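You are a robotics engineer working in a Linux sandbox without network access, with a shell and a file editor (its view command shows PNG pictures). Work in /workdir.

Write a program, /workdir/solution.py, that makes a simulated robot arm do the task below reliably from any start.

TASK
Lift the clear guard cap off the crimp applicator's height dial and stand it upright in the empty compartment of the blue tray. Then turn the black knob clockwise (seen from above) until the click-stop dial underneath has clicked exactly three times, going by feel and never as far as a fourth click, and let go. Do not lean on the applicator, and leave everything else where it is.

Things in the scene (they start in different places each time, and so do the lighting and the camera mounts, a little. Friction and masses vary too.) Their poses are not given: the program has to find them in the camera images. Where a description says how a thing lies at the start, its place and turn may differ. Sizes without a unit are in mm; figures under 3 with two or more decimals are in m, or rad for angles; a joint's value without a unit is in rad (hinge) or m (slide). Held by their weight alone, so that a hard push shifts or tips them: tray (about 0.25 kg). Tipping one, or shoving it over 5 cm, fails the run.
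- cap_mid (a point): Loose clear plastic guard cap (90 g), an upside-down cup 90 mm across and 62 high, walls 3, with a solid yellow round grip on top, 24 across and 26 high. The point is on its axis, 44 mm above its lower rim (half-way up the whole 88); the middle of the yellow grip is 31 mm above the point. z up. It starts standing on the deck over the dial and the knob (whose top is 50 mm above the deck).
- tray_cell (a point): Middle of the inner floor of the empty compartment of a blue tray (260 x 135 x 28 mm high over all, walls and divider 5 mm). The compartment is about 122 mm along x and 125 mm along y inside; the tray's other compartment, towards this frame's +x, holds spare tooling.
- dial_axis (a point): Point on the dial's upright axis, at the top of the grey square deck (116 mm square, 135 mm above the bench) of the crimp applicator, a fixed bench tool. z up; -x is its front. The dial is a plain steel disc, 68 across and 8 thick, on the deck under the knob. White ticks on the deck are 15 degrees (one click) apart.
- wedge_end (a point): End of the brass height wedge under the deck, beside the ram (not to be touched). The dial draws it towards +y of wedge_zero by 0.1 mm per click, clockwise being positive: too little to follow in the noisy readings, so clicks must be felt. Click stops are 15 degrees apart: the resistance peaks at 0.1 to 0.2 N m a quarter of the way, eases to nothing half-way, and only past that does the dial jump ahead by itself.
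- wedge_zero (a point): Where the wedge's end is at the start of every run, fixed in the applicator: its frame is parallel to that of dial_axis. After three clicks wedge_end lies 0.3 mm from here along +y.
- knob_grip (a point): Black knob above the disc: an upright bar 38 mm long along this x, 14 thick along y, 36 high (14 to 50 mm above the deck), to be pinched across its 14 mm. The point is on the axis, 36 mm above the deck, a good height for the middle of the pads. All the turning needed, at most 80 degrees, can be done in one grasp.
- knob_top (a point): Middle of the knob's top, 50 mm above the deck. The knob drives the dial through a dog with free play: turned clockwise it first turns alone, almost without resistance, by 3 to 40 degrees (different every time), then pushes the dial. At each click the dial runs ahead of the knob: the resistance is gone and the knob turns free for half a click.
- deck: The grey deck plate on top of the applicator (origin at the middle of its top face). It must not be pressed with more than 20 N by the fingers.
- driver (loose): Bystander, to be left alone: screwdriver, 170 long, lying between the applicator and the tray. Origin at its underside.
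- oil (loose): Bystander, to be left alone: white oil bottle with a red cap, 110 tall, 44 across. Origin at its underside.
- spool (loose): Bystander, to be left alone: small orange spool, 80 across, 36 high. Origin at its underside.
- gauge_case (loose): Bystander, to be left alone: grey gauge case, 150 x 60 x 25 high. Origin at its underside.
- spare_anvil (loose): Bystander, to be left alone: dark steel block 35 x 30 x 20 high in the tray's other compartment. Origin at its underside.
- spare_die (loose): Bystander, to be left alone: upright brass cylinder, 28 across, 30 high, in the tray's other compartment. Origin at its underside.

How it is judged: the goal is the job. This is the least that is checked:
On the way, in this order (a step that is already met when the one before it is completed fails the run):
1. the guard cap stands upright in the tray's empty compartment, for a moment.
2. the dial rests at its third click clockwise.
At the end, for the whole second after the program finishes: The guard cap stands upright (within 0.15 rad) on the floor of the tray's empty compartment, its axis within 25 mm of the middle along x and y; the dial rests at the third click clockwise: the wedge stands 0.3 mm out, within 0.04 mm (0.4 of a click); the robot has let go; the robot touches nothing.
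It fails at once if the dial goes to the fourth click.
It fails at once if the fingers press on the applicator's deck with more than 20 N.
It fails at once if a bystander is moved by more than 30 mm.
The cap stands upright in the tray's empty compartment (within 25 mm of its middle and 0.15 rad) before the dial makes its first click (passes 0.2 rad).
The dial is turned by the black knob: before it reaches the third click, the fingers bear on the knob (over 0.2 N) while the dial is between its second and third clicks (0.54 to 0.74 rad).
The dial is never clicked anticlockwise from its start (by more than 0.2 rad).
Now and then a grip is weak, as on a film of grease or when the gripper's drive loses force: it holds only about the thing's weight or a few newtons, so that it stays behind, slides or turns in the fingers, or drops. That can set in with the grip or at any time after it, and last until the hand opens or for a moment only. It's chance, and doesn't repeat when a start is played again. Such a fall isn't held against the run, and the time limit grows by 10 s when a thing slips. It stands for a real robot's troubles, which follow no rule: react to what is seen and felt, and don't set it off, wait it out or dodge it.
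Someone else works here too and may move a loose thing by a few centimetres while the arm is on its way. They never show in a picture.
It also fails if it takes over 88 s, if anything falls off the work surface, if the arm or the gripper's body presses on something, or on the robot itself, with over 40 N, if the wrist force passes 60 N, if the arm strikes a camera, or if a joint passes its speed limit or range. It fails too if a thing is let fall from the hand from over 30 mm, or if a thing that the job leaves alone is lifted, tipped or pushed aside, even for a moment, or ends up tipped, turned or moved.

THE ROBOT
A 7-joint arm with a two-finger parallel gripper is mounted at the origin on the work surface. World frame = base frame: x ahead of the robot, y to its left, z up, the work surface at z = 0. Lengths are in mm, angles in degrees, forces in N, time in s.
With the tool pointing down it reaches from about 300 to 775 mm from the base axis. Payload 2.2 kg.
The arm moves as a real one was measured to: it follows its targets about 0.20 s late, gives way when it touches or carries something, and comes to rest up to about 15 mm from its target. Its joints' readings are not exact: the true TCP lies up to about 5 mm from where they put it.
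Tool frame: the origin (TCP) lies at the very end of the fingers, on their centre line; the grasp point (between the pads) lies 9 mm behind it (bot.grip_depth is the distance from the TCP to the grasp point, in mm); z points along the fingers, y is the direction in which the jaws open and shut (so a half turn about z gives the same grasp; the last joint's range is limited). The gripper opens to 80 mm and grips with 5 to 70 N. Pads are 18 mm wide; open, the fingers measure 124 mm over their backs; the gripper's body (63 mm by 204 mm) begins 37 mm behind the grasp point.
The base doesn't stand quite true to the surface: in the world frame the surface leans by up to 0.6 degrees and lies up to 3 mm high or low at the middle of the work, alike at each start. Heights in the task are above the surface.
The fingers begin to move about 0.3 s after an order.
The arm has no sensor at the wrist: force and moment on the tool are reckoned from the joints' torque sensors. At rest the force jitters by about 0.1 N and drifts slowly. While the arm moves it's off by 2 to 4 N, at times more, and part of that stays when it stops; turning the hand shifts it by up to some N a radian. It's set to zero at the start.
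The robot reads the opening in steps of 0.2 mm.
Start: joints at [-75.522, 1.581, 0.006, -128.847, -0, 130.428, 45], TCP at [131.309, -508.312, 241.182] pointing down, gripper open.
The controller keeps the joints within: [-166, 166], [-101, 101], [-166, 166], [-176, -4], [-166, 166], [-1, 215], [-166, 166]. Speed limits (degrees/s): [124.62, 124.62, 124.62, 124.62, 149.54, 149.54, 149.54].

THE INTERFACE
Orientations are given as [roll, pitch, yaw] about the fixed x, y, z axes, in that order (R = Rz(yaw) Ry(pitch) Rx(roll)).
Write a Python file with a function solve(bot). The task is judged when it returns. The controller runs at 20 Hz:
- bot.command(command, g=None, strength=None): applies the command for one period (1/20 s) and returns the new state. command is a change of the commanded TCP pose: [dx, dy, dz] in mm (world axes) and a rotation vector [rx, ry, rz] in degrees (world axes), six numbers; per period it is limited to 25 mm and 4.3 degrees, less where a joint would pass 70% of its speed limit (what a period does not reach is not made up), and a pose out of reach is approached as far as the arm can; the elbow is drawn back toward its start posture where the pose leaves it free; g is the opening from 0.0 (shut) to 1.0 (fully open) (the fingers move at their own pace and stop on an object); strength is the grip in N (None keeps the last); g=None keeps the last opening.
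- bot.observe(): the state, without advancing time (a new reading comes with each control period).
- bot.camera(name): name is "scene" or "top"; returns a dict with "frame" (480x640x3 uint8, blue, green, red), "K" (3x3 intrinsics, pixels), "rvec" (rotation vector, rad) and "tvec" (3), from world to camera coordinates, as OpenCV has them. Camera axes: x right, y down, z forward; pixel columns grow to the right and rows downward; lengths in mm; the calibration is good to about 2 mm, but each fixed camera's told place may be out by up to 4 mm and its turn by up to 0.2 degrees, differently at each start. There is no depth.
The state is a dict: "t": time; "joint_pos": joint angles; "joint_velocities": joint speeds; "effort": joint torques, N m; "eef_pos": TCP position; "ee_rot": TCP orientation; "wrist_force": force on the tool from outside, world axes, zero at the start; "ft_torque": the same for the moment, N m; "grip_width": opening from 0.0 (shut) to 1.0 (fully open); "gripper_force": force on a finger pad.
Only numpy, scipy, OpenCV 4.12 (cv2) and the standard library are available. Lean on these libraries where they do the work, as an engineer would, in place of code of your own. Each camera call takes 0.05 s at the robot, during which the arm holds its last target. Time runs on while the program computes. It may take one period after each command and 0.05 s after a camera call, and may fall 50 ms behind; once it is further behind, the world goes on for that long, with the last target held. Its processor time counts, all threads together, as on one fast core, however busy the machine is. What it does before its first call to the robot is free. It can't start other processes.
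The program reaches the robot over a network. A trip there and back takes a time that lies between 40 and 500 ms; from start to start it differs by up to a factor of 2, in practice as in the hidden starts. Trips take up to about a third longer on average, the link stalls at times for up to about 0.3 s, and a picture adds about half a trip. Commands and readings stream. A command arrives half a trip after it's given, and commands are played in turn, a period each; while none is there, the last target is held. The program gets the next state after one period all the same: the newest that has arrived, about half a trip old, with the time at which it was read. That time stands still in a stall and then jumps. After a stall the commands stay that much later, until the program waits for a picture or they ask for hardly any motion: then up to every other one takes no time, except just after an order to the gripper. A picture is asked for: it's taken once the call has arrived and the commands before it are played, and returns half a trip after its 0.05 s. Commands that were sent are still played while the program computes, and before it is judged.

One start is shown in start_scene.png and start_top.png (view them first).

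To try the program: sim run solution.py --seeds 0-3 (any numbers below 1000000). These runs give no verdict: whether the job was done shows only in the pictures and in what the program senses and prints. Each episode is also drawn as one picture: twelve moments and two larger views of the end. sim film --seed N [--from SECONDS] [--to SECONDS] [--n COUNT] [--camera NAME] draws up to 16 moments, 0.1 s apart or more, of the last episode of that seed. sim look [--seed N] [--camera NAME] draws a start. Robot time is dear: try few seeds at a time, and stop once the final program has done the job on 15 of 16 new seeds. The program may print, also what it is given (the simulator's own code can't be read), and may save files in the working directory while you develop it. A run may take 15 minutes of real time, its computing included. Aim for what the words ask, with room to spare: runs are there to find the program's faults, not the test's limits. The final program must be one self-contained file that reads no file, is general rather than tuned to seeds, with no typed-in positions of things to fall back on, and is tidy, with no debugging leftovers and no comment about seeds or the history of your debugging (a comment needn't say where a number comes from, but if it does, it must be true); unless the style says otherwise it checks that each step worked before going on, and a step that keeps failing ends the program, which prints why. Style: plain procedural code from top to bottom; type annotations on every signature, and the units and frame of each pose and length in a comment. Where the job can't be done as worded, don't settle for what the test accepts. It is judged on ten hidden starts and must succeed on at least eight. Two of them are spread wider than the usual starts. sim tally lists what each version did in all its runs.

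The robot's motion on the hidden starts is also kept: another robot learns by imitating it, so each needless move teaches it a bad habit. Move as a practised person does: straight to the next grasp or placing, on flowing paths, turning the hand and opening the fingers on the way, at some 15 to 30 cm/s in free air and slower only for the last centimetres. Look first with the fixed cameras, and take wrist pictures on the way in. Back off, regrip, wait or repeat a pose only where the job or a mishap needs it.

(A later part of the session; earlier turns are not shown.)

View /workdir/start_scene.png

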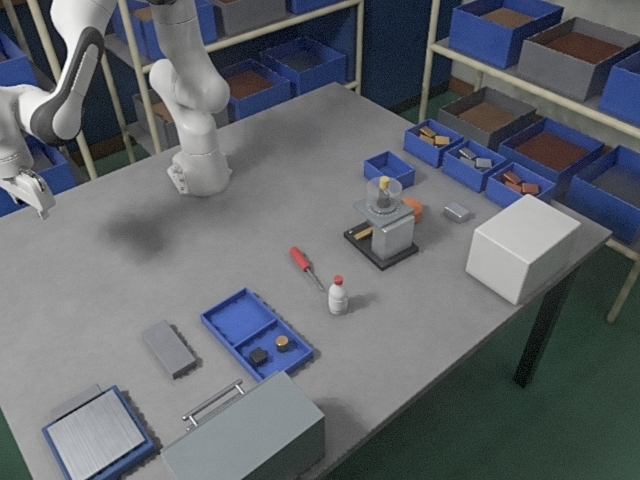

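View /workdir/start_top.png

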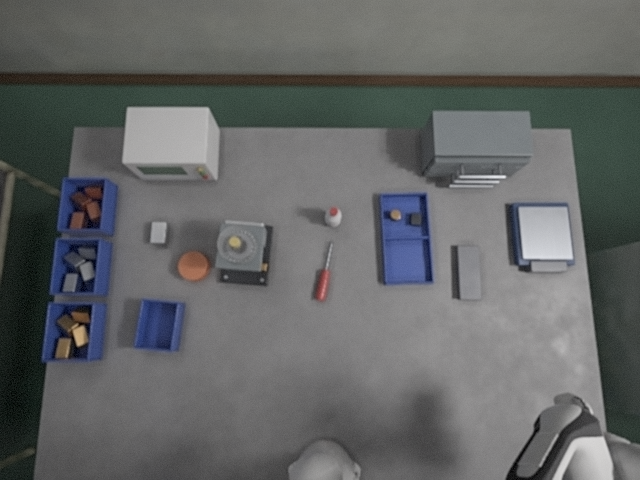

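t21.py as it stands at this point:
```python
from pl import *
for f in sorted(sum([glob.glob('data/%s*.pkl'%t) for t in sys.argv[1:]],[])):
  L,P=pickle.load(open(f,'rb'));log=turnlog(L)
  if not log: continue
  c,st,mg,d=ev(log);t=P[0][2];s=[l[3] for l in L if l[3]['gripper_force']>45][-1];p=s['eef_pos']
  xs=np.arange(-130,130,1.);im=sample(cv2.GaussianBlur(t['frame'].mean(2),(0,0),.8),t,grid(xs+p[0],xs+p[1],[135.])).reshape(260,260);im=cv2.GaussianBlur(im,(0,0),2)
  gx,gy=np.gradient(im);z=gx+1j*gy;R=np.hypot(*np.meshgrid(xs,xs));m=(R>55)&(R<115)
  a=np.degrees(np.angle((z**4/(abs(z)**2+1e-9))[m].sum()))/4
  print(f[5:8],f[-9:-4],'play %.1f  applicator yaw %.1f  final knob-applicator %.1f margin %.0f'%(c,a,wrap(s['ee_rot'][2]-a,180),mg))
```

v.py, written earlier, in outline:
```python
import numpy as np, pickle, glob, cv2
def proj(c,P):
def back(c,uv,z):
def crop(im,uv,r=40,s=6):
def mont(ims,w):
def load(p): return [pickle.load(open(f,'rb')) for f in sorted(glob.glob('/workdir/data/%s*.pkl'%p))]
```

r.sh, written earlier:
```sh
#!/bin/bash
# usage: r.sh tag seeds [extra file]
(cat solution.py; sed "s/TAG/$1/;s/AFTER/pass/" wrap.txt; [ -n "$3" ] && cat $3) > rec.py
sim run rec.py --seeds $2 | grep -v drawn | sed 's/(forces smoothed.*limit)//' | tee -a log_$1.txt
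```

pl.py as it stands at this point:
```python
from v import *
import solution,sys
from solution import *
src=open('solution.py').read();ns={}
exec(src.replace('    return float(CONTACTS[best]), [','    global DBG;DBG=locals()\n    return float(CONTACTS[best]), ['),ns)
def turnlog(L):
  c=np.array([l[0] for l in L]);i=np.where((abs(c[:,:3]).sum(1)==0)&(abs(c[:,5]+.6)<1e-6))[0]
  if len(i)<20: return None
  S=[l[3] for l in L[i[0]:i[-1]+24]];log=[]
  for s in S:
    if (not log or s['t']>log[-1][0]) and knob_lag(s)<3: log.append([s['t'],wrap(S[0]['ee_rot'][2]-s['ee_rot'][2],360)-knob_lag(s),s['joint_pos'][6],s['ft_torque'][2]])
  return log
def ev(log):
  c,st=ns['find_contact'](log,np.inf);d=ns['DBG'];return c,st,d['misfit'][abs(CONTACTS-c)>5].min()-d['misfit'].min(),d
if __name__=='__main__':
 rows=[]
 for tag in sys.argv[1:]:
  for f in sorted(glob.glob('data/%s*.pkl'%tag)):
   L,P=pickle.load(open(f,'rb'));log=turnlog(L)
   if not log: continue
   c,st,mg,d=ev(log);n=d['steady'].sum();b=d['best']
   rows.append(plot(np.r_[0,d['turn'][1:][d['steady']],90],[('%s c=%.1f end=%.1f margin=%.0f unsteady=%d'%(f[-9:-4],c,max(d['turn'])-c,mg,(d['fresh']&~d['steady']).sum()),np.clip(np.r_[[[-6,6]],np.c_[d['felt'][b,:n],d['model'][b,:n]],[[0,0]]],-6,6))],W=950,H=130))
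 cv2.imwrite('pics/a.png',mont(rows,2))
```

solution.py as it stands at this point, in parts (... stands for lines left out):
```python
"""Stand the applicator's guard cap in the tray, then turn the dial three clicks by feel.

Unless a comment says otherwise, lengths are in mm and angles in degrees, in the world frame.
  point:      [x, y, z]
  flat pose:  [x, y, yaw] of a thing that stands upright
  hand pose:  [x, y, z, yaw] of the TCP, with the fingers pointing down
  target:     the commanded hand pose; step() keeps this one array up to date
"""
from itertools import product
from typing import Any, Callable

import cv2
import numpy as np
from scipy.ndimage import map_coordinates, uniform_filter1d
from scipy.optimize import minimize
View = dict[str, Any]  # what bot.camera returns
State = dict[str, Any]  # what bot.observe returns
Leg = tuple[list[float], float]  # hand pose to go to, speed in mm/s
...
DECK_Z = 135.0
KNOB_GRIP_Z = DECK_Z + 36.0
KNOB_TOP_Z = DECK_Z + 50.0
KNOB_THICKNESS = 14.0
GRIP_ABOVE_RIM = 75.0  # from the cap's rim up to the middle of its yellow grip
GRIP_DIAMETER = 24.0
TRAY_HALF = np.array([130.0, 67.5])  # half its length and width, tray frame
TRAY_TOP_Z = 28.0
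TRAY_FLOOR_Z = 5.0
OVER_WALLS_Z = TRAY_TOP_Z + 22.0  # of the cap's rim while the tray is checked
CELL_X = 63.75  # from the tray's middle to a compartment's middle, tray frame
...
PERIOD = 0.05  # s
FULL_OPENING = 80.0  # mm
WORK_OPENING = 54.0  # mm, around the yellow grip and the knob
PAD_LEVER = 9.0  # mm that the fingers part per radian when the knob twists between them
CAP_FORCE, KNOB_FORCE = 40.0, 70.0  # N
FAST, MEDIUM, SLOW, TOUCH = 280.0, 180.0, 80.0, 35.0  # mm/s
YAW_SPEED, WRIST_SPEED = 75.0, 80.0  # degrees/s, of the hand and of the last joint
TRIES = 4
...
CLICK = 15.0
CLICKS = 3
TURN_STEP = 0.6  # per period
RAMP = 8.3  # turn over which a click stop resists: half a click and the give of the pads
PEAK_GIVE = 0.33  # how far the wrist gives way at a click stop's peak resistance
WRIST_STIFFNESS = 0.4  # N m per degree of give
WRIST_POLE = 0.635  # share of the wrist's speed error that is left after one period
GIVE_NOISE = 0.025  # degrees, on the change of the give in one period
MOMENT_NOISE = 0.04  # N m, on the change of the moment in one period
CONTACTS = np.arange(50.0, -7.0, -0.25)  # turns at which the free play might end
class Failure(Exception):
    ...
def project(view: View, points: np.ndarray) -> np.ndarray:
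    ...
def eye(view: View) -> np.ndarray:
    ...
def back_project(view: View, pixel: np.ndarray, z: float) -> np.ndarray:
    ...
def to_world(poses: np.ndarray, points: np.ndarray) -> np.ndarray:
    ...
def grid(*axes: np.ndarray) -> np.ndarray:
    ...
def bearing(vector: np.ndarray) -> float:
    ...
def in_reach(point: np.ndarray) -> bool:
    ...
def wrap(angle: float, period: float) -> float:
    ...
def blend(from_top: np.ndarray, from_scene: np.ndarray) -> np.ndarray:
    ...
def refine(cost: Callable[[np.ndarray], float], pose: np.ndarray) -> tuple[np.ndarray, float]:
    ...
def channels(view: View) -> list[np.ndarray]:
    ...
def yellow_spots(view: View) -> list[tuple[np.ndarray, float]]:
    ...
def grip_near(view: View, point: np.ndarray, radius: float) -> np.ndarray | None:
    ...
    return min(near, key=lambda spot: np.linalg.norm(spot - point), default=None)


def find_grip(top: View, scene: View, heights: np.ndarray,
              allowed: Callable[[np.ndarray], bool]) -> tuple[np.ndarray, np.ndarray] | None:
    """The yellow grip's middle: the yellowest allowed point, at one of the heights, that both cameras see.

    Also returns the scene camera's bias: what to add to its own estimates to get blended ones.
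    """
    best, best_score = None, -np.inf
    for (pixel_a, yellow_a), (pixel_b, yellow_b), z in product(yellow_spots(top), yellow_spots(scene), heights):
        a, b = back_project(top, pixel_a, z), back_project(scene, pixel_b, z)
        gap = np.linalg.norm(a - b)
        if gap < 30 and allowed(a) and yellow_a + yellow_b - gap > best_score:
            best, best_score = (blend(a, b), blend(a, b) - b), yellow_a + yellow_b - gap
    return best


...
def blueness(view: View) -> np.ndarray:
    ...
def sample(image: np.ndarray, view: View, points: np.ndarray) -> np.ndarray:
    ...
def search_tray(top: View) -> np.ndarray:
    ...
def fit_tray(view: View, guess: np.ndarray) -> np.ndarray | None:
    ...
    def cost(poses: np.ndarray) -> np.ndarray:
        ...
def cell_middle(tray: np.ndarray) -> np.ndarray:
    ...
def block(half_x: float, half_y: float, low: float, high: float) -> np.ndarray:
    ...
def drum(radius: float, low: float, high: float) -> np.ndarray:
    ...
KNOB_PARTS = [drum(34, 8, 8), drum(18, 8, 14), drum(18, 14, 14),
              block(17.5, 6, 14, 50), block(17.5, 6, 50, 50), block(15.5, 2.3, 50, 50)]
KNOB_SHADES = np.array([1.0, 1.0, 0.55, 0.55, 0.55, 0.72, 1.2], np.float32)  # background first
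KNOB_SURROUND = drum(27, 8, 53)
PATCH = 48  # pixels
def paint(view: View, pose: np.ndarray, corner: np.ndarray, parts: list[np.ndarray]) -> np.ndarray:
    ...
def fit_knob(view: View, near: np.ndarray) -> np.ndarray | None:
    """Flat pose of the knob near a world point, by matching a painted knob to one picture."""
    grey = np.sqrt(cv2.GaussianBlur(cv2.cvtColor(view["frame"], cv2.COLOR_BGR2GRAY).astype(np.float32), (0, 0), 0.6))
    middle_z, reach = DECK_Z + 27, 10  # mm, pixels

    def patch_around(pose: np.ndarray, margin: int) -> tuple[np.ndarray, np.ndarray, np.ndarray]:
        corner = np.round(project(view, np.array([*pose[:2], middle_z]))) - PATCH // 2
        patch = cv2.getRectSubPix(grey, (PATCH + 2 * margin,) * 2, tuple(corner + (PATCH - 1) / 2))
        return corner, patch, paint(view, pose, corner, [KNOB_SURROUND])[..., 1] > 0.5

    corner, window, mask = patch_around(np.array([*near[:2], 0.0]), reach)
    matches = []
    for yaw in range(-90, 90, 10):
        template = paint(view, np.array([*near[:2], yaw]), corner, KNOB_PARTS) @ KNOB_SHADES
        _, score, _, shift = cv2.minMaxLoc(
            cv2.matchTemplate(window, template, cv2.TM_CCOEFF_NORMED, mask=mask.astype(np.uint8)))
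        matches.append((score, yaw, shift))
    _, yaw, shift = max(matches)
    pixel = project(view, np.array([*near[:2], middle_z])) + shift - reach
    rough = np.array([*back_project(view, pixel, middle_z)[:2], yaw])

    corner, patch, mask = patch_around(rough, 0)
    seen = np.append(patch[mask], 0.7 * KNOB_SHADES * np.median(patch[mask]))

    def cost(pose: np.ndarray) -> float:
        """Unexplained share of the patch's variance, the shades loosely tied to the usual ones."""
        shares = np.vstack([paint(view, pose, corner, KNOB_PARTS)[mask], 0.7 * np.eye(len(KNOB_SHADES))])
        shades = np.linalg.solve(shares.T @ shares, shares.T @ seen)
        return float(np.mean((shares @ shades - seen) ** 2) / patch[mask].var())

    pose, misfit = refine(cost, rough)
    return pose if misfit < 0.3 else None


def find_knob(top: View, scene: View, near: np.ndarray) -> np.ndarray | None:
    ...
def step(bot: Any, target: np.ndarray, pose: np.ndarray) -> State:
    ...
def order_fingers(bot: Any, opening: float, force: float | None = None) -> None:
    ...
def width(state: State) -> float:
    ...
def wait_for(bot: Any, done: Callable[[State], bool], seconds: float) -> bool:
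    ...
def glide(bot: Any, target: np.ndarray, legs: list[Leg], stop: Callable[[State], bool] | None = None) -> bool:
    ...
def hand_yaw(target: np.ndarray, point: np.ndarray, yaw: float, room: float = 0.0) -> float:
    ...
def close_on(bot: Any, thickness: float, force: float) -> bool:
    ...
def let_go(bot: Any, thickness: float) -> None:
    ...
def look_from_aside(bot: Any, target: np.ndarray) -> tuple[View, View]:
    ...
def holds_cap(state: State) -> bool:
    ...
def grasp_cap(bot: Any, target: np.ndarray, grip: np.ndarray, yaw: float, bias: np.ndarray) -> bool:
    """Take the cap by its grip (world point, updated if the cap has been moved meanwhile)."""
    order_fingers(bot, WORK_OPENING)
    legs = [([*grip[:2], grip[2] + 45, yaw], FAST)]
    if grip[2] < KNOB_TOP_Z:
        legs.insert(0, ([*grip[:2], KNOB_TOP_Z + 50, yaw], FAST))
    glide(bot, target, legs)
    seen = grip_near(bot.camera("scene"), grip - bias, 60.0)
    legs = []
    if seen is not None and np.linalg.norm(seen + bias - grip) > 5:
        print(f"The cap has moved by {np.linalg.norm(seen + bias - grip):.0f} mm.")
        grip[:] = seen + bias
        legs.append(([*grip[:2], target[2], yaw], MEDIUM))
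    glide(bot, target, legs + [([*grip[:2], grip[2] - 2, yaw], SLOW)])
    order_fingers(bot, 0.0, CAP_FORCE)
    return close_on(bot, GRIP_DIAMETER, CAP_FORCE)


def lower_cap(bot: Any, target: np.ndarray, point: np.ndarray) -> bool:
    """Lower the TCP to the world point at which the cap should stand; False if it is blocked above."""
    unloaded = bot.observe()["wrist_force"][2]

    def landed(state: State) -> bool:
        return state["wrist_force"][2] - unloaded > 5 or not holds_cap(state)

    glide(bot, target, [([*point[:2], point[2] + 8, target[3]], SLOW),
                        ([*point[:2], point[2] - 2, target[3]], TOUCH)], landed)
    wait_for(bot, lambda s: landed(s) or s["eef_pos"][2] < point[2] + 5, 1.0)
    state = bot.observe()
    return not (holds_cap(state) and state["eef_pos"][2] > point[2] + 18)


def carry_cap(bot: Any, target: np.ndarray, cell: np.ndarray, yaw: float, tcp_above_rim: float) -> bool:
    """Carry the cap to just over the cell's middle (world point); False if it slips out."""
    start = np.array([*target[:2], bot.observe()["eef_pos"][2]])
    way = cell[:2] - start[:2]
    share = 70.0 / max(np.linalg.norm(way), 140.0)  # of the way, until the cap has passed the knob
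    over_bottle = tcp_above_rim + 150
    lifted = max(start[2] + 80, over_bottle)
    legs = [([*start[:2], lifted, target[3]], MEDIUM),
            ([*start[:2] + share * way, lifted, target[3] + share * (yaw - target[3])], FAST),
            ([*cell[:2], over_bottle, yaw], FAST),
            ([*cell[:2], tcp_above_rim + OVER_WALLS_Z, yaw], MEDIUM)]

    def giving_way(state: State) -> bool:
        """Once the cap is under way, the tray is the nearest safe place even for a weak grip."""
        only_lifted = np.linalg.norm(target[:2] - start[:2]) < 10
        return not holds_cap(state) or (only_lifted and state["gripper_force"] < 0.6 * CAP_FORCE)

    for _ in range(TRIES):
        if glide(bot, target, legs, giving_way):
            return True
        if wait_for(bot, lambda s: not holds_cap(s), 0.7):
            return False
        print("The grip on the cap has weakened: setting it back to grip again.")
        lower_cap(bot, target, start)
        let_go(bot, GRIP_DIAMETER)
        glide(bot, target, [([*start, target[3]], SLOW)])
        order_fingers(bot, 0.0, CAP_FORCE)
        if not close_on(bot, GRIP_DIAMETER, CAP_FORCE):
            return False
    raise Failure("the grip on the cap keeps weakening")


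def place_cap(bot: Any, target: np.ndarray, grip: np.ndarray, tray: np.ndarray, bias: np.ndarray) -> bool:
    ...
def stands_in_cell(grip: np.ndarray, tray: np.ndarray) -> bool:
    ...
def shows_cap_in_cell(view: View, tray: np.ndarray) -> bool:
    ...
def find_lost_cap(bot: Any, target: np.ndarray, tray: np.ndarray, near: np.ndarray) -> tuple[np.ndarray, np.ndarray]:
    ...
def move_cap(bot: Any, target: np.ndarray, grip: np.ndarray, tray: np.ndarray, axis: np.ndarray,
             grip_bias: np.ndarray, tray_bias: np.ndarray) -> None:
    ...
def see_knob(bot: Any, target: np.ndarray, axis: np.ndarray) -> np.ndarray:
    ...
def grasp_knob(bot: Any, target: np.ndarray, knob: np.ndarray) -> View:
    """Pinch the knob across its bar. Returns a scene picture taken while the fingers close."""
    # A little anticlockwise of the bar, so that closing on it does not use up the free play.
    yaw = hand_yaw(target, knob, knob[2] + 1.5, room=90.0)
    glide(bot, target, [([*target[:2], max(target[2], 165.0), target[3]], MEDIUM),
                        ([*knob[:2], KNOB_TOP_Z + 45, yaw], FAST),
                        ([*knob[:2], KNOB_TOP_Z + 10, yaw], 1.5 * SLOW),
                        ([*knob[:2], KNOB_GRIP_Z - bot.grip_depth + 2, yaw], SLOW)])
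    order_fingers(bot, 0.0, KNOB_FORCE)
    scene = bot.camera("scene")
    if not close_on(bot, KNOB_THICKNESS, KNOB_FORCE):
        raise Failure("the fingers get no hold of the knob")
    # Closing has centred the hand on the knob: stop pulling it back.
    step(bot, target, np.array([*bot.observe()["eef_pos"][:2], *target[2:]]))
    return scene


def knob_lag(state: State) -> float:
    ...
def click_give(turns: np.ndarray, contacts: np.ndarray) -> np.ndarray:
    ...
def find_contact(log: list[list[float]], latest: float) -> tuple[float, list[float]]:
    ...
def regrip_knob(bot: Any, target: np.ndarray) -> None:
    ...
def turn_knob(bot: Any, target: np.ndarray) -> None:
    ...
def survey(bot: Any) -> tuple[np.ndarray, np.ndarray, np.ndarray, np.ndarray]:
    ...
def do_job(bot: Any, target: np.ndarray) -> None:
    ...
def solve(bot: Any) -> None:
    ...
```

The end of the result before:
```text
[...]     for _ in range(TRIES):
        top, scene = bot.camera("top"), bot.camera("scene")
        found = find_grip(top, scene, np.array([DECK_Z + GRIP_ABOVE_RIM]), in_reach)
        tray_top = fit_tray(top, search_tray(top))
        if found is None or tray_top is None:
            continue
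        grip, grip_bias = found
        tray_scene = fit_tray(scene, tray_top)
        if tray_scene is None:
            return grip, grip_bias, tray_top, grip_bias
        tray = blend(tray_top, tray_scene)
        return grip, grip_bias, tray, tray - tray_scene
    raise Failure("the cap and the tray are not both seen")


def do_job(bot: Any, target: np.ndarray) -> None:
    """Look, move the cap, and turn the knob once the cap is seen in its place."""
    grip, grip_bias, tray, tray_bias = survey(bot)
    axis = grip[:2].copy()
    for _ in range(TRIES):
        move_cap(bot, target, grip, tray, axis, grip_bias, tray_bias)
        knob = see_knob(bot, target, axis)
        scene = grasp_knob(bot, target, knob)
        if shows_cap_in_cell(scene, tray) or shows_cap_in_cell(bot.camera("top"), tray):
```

```bash
cd /workdir; python3 - <<'E'
s=open('solution.py').read()
a='[([*point[:2], point[2] + 8, target[3]], SLOW),';assert a in s
s=s.replace(a,'[([*point[:2], min(point[2] + 8, target[2]), target[3]], SLOW),')
s=s.replace('"""Once the cap is under way, the tray is the nearest safe place even for a weak grip."""','"""Whether the cap is gone, or weakly held while it can still be set straight back."""')
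s=s.replace('''    """Pinch the knob across its bar. Returns''','''    """Pinch the knob (flat pose) across its bar. Returns''')
s=s.replace('''    """Take the cap by its grip (world point, updated if the cap has been moved meanwhile)."""''','''    """Take the cap by its grip (world point, updated if the cap has been moved); False if it is missed."""''')
s=s.replace('''    """Carry the cap to just over the cell's middle (world point); False if it slips out."""''','''    """Carry the cap to just over the cell's middle (world point); False if it slips out.

    `yaw` is the hand's yaw on arrival and `tcp_above_rim` the TCP's height over the cap's rim, in mm.
    """''')
s=s.replace('''  target:     the commanded hand pose; step() keeps this one array up to date
''','''  target:     the commanded hand pose; step() keeps this one array up to date
  bias:       what to add to a point or flat pose from the scene camera alone to get the blended one
''').replace('''    Also returns the scene camera's bias: what to add to its own estimates to get blended ones.''','''    Returns that world point and the bias on it.''')
open('solution.py','w').write(s)
E
cat > inj_bench.txt <<'E'
_pc=place_cap;_n=[0]
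def place_cap(bot,target,grip,tray,bias):
    _n[0]+=1
    if _n[0]>1: return _pc(bot,target,grip,tray,bias)
    h=bot.observe()['eef_pos'][2]-135;p=np.array([grip[0]-170,grip[1]*.9,0])
    carry_cap(bot,target,p,target[3],h);lower_cap(bot,target,p+[0,0,h]);let_go(bot,24);return False
E
./r.sh b1 1,4 inj_bench.txt; python3 t21.py b1
```

```text
seed 1: ran (32.48 s, 0.41 s of it while the program computed)
  peaks : {'wrist_N': 6.38, 'joint_speed': 0.45}
  printed:
    The cap is not in the hand: looking for it.
    Free play 14.0 degrees; strengths of the clicks [1.21 1.28 1.33].
    Done: the cap is in the tray and the dial has clicked three times.
    b1_1799223742753069852.pkl
seed 4: ran (36.3 s, 0.39 s of it while the program computed)
  peaks : {'wrist_N': 8.97, 'joint_speed': 0.5}
  printed:
    The cap is not in the hand: looking for it.
    Free play 30.2 degrees; strengths of the clicks [1.26 1.26 1.27].
    Done: the cap is in the tray and the dial has clicked three times.
    b1_1799223748054086401.pkl
2 run
b1_ 69852 play 14.2  applicator yaw 26.7  final knob-applicator -86.8 margin 12
b1_ 86401 play 29.8  applicator yaw -23.6  final knob-applicator -87.3 margin 19
```

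```bash
cd /workdir; sim run solution.py --seeds 100-107 | sed 's/(forces smoothed.*limit)//' | tee final1.txt
```

```text
seed 100: ran (29.68 s, 0.14 s of it while the program computed)
  peaks : {'wrist_N': 5.98, 'joint_speed': 0.39}
  printed:
    The grip on the cap has weakened: setting it back to grip again.
    Free play 37.0 degrees; strengths of the clicks [1.21 1.21 1.24].
    Done: the cap is in the tray and the dial has clicked three times.
seed 101: ran (21.57 s, 0.22 s of it while the program computed)
  peaks : {'wrist_N': 7.07, 'joint_speed': 0.33}
  printed:
    Free play 25.8 degrees; strengths of the clicks [1.07 0.97 1.05].
    Done: the cap is in the tray and the dial has clicked three times.
seed 102: ran (24.82 s, 0.15 s of it while the program computed)
  peaks : {'wrist_N': 10.84, 'joint_speed': 0.42}
  printed:
    Free play 35.2 degrees; strengths of the clicks [1.03 1.02 1.04].
    Done: the cap is in the tray and the dial has clicked three times.
seed 103: ran (20.87 s, 0.15 s of it while the program computed)
  peaks : {'wrist_N': 6.79, 'joint_speed': 0.55}
  printed:
    Free play 15.8 degrees; strengths of the clicks [0.94 0.99 0.92].
    Done: the cap is in the tray and the dial has clicked three times.
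seed 104: ran (26.31 s, 0.25 s of it while the program computed)
  peaks : {'wrist_N': 7.14, 'joint_speed': 0.42}
  printed:
    The knob is hidden: looking again with the arm aside.
    Free play 15.5 degrees; strengths of the clicks [1.03 1.09 1.05].
    Done: the cap is in the tray and the dial has clicked three times.
seed 105: ran (24.7 s, 0.22 s of it while the program computed)
  peaks : {'wrist_N': 10.33, 'joint_speed': 0.41}
  printed:
    Free play 13.0 degrees; strengths of the clicks [1.21 1.18 1.09].
    Done: the cap is in the tray and the dial has clicked three times.
seed 106: ran (20.3 s, 0.17 s of it while the program computed)
  peaks : {'wrist_N': 3.75, 'joint_speed': 0.5}
  printed:
    Free play 5.0 degrees; strengths of the clicks [1.26 1.23 1.25].
    Done: the cap is in the tray and the dial has clicked three times.
seed 107: ran (28.37 s, 0.15 s of it while the program computed)
  peaks : {'wrist_N': 6.01, 'joint_speed': 0.42}
  printed:
    The grip on the cap has weakened: setting it back to grip again.
    Free play 25.5 degrees; strengths of the clicks [0.92 1.03 1.04].
    Done: the cap is in the tray and the dial has clicked three times.
seed 100 drawn, picture: /workdir/pics/film_58_100.png
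seed 101 drawn, picture: /workdir/pics/film_58_101.png
seed 102 drawn, picture: /workdir/pics/film_58_102.png
seed 103 drawn, picture: /workdir/pics/film_58_103.png
seed 104 drawn, picture: /workdir/pics/film_58_104.png
seed 105 drawn, picture: /workdir/pics/film_58_105.png
seed 106 drawn, picture: /workdir/pics/film_58_106.png
seed 107 drawn, picture: /workdir/pics/film_58_107.png
8 run
```

```bash
cd /workdir; python3 -c "
from v import *
cv2.imwrite('pics/a.png',mont([cv2.resize(cv2.imread('pics/film_58_%d.png'%s)[675:],None,fx=.8,fy=.8) for s in range(100,108)],2))"; sim film --seed 104 --from 7 --to 13 --n 8 --camera top
```

View /workdir/pics/a.png

```text
picture: /workdir/pics/part_0_104.png
```

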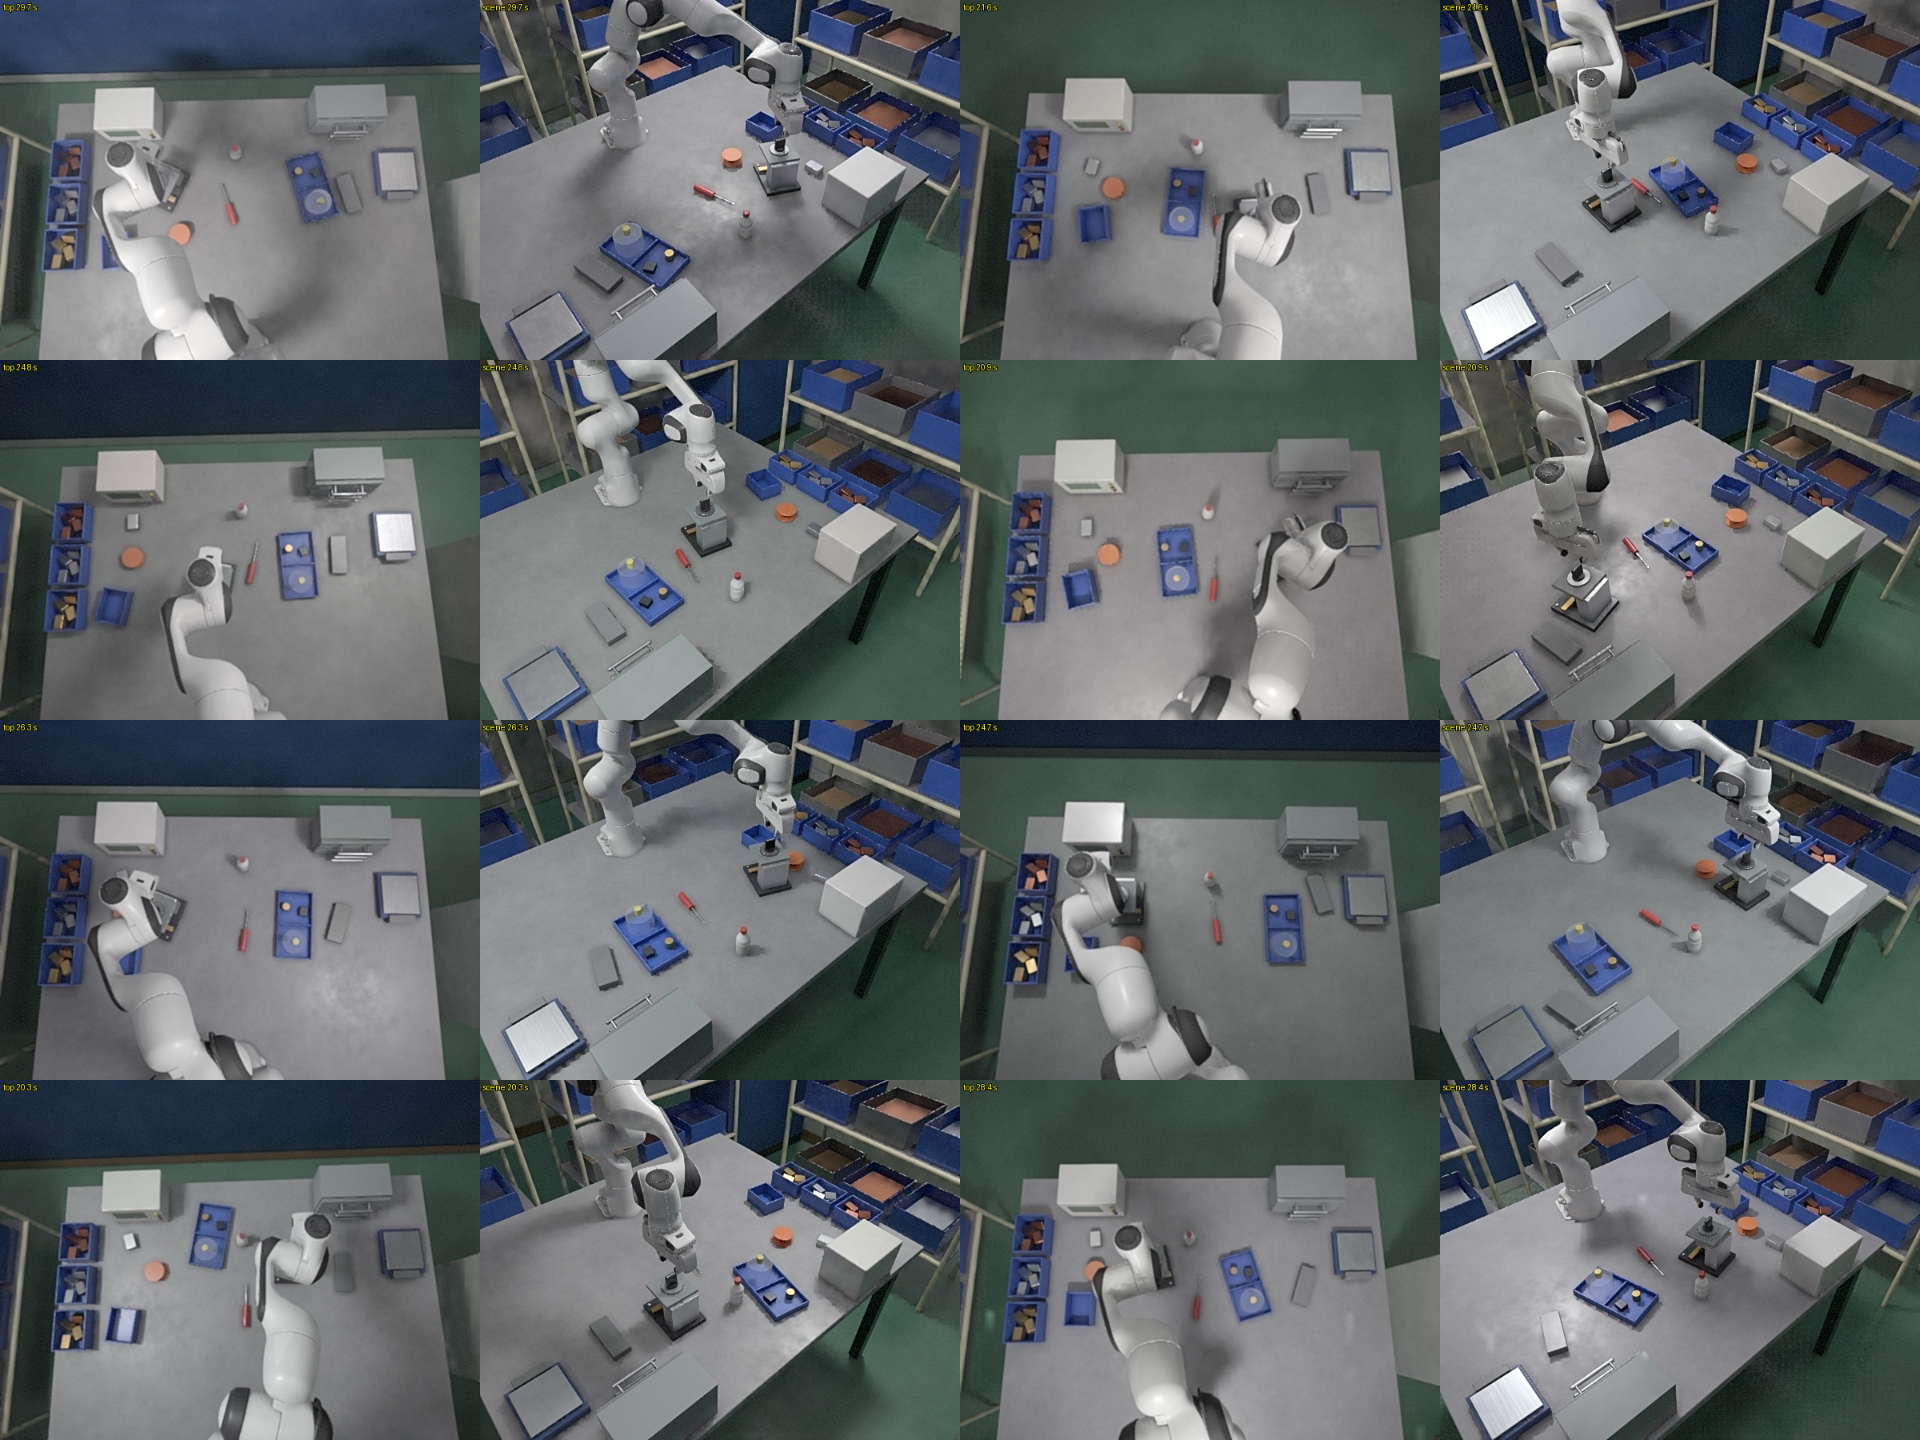

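```bash
cd /workdir; ./r.sh n1 104; cat > t22.py <<'E'
from v import *
src=open('solution.py').read();ns={}
exec(src.replace('    return pose if misfit < 0.3 else None','    global DBG;DBG=locals()\n    return pose'),ns);globals().update(ns)
A=[];seen=set()
for f in sorted(glob.glob('data/[nsp]*.pkl')):
  L,P=pickle.load(open(f,'rb'));g,b=find_grip(P[0][2],P[1][2],np.array([210.]),in_reach)
  for k in ([4,6] if 'n1' in f and len(P)>10 else [4]):
    o=[]
    for v in (P[k][2],P[k+1][2]):
      p=fit_knob(v,g);d=ns['DBG'];o.append((p,d['misfit'],max(d['matches'])[0]))
      if 'n1' in f:
        A+=[cv2.resize((x**2*1.3).clip(0,255).astype(np.uint8),None,fx=8,fy=8,interpolation=cv2.INTER_CUBIC) for x in (d['patch'],10*paint(v,p,d['corner'],KNOB_PARTS)@KNOB_SHADES)]
    print(f[5:7],f[-9:-4],(o[0][0][:2]-g[:2]).round(),o[0][0][2].round(),'d',(o[1][0]-o[0][0]).round(1),'misfit %.2f %.2f ncc %.2f %.2f'%(o[0][1],o[1][1],o[0][2],o[1][2]))
cv2.imwrite('pics/a.png',mont(A,4))
E
python3 t22.py
```

View /workdir/pics/a.png

```text
seed 104: ran (26.62 s, 0.45 s of it while the program computed)
  peaks : {'wrist_N': 7.11, 'joint_speed': 0.42}
  printed:
    The knob is hidden: looking again with the arm aside.
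    Free play 14.8 degrees; strengths of the clicks [1.02 1.08 1.03].
    Done: the cap is in the tray and the dial has clicked three times.
    n1_1799223922074896000.pkl
1 run
n1 96000 [-3.  3.] -53.0 d [ 7.6 -2.4  4.4] misfit 0.07 0.34 ncc 0.94 0.77
n1 96000 [-3.  3.] -53.0 d [ 8.  -2.4  5. ] misfit 0.07 0.27 ncc 0.94 0.83
p1 78525 [ 3. -4.] -52.0 d [-8.1  1.8  6. ] misfit 0.08 0.11 ncc 0.94 0.89
p1 46246 [-1. -1.] -49.0 d [-3.   4.6 10.1] misfit 0.20 0.25 ncc 0.86 0.86
s1 20210 [-0. -1.] -9.0 d [-0.2  1.7 -2. ] misfit 0.22 0.10 ncc 0.80 0.91
s1 12865 [-0.  3.] -3.0 d [ 4.8 -6.8 -1.8] misfit 0.05 0.05 ncc 0.97 0.92
s1 33042 [ 4. -6.] -50.0 d [-14.5   7.3   2.1] misfit 0.07 0.17 ncc 0.96 0.64
s1 03213 [ 3. -4.] -52.0 d [-8.2  1.8  6.1] misfit 0.09 0.11 ncc 0.94 0.89
s2 28350 [ 2. -1.] -28.0 d [ 2.7  0.2 -6.8] misfit 0.08 0.16 ncc 0.92 0.90
s2 50895 [-2. -0.] -26.0 d [ 0.5 -1.8  0.9] misfit 0.17 0.08 ncc 0.80 0.93
s2 73848 [-0. -1.] -48.0 d [-3.2  4.3  8.9] misfit 0.21 0.25 ncc 0.86 0.85
s2 11369 [ 2. -5.] -38.0 d [-1.7  3.6 -5.8] misfit 0.09 0.08 ncc 0.92 0.88
s2 19566 [-4.  3.] 8.0 d [ 9.6 -6.6 -8.4] misfit 0.06 0.06 ncc 0.91 0.94
s2 05845 [ 4. -1.] 3.0 d [-7.2  2.1 -2.8] misfit 0.17 0.12 ncc 0.83 0.92
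s2 65679 [-1. -5.] -33.0 d [ 0.5  6.  -6. ] misfit 0.05 0.08 ncc 0.96 0.75
s2 03105 [1. 1.] -47.0 d [-1.4 -2.4 -2.3] misfit 0.03 0.14 ncc 0.94 0.85
s2 57429 [1. 0.] -39.0 d [-2.9 -1.4  7.5] misfit 0.11 0.19 ncc 0.89 0.89
s2 68000 [-4.  6.] -26.0 d [ 6.6 -3.7 -3.2] misfit 0.11 0.15 ncc 0.90 0.91
```

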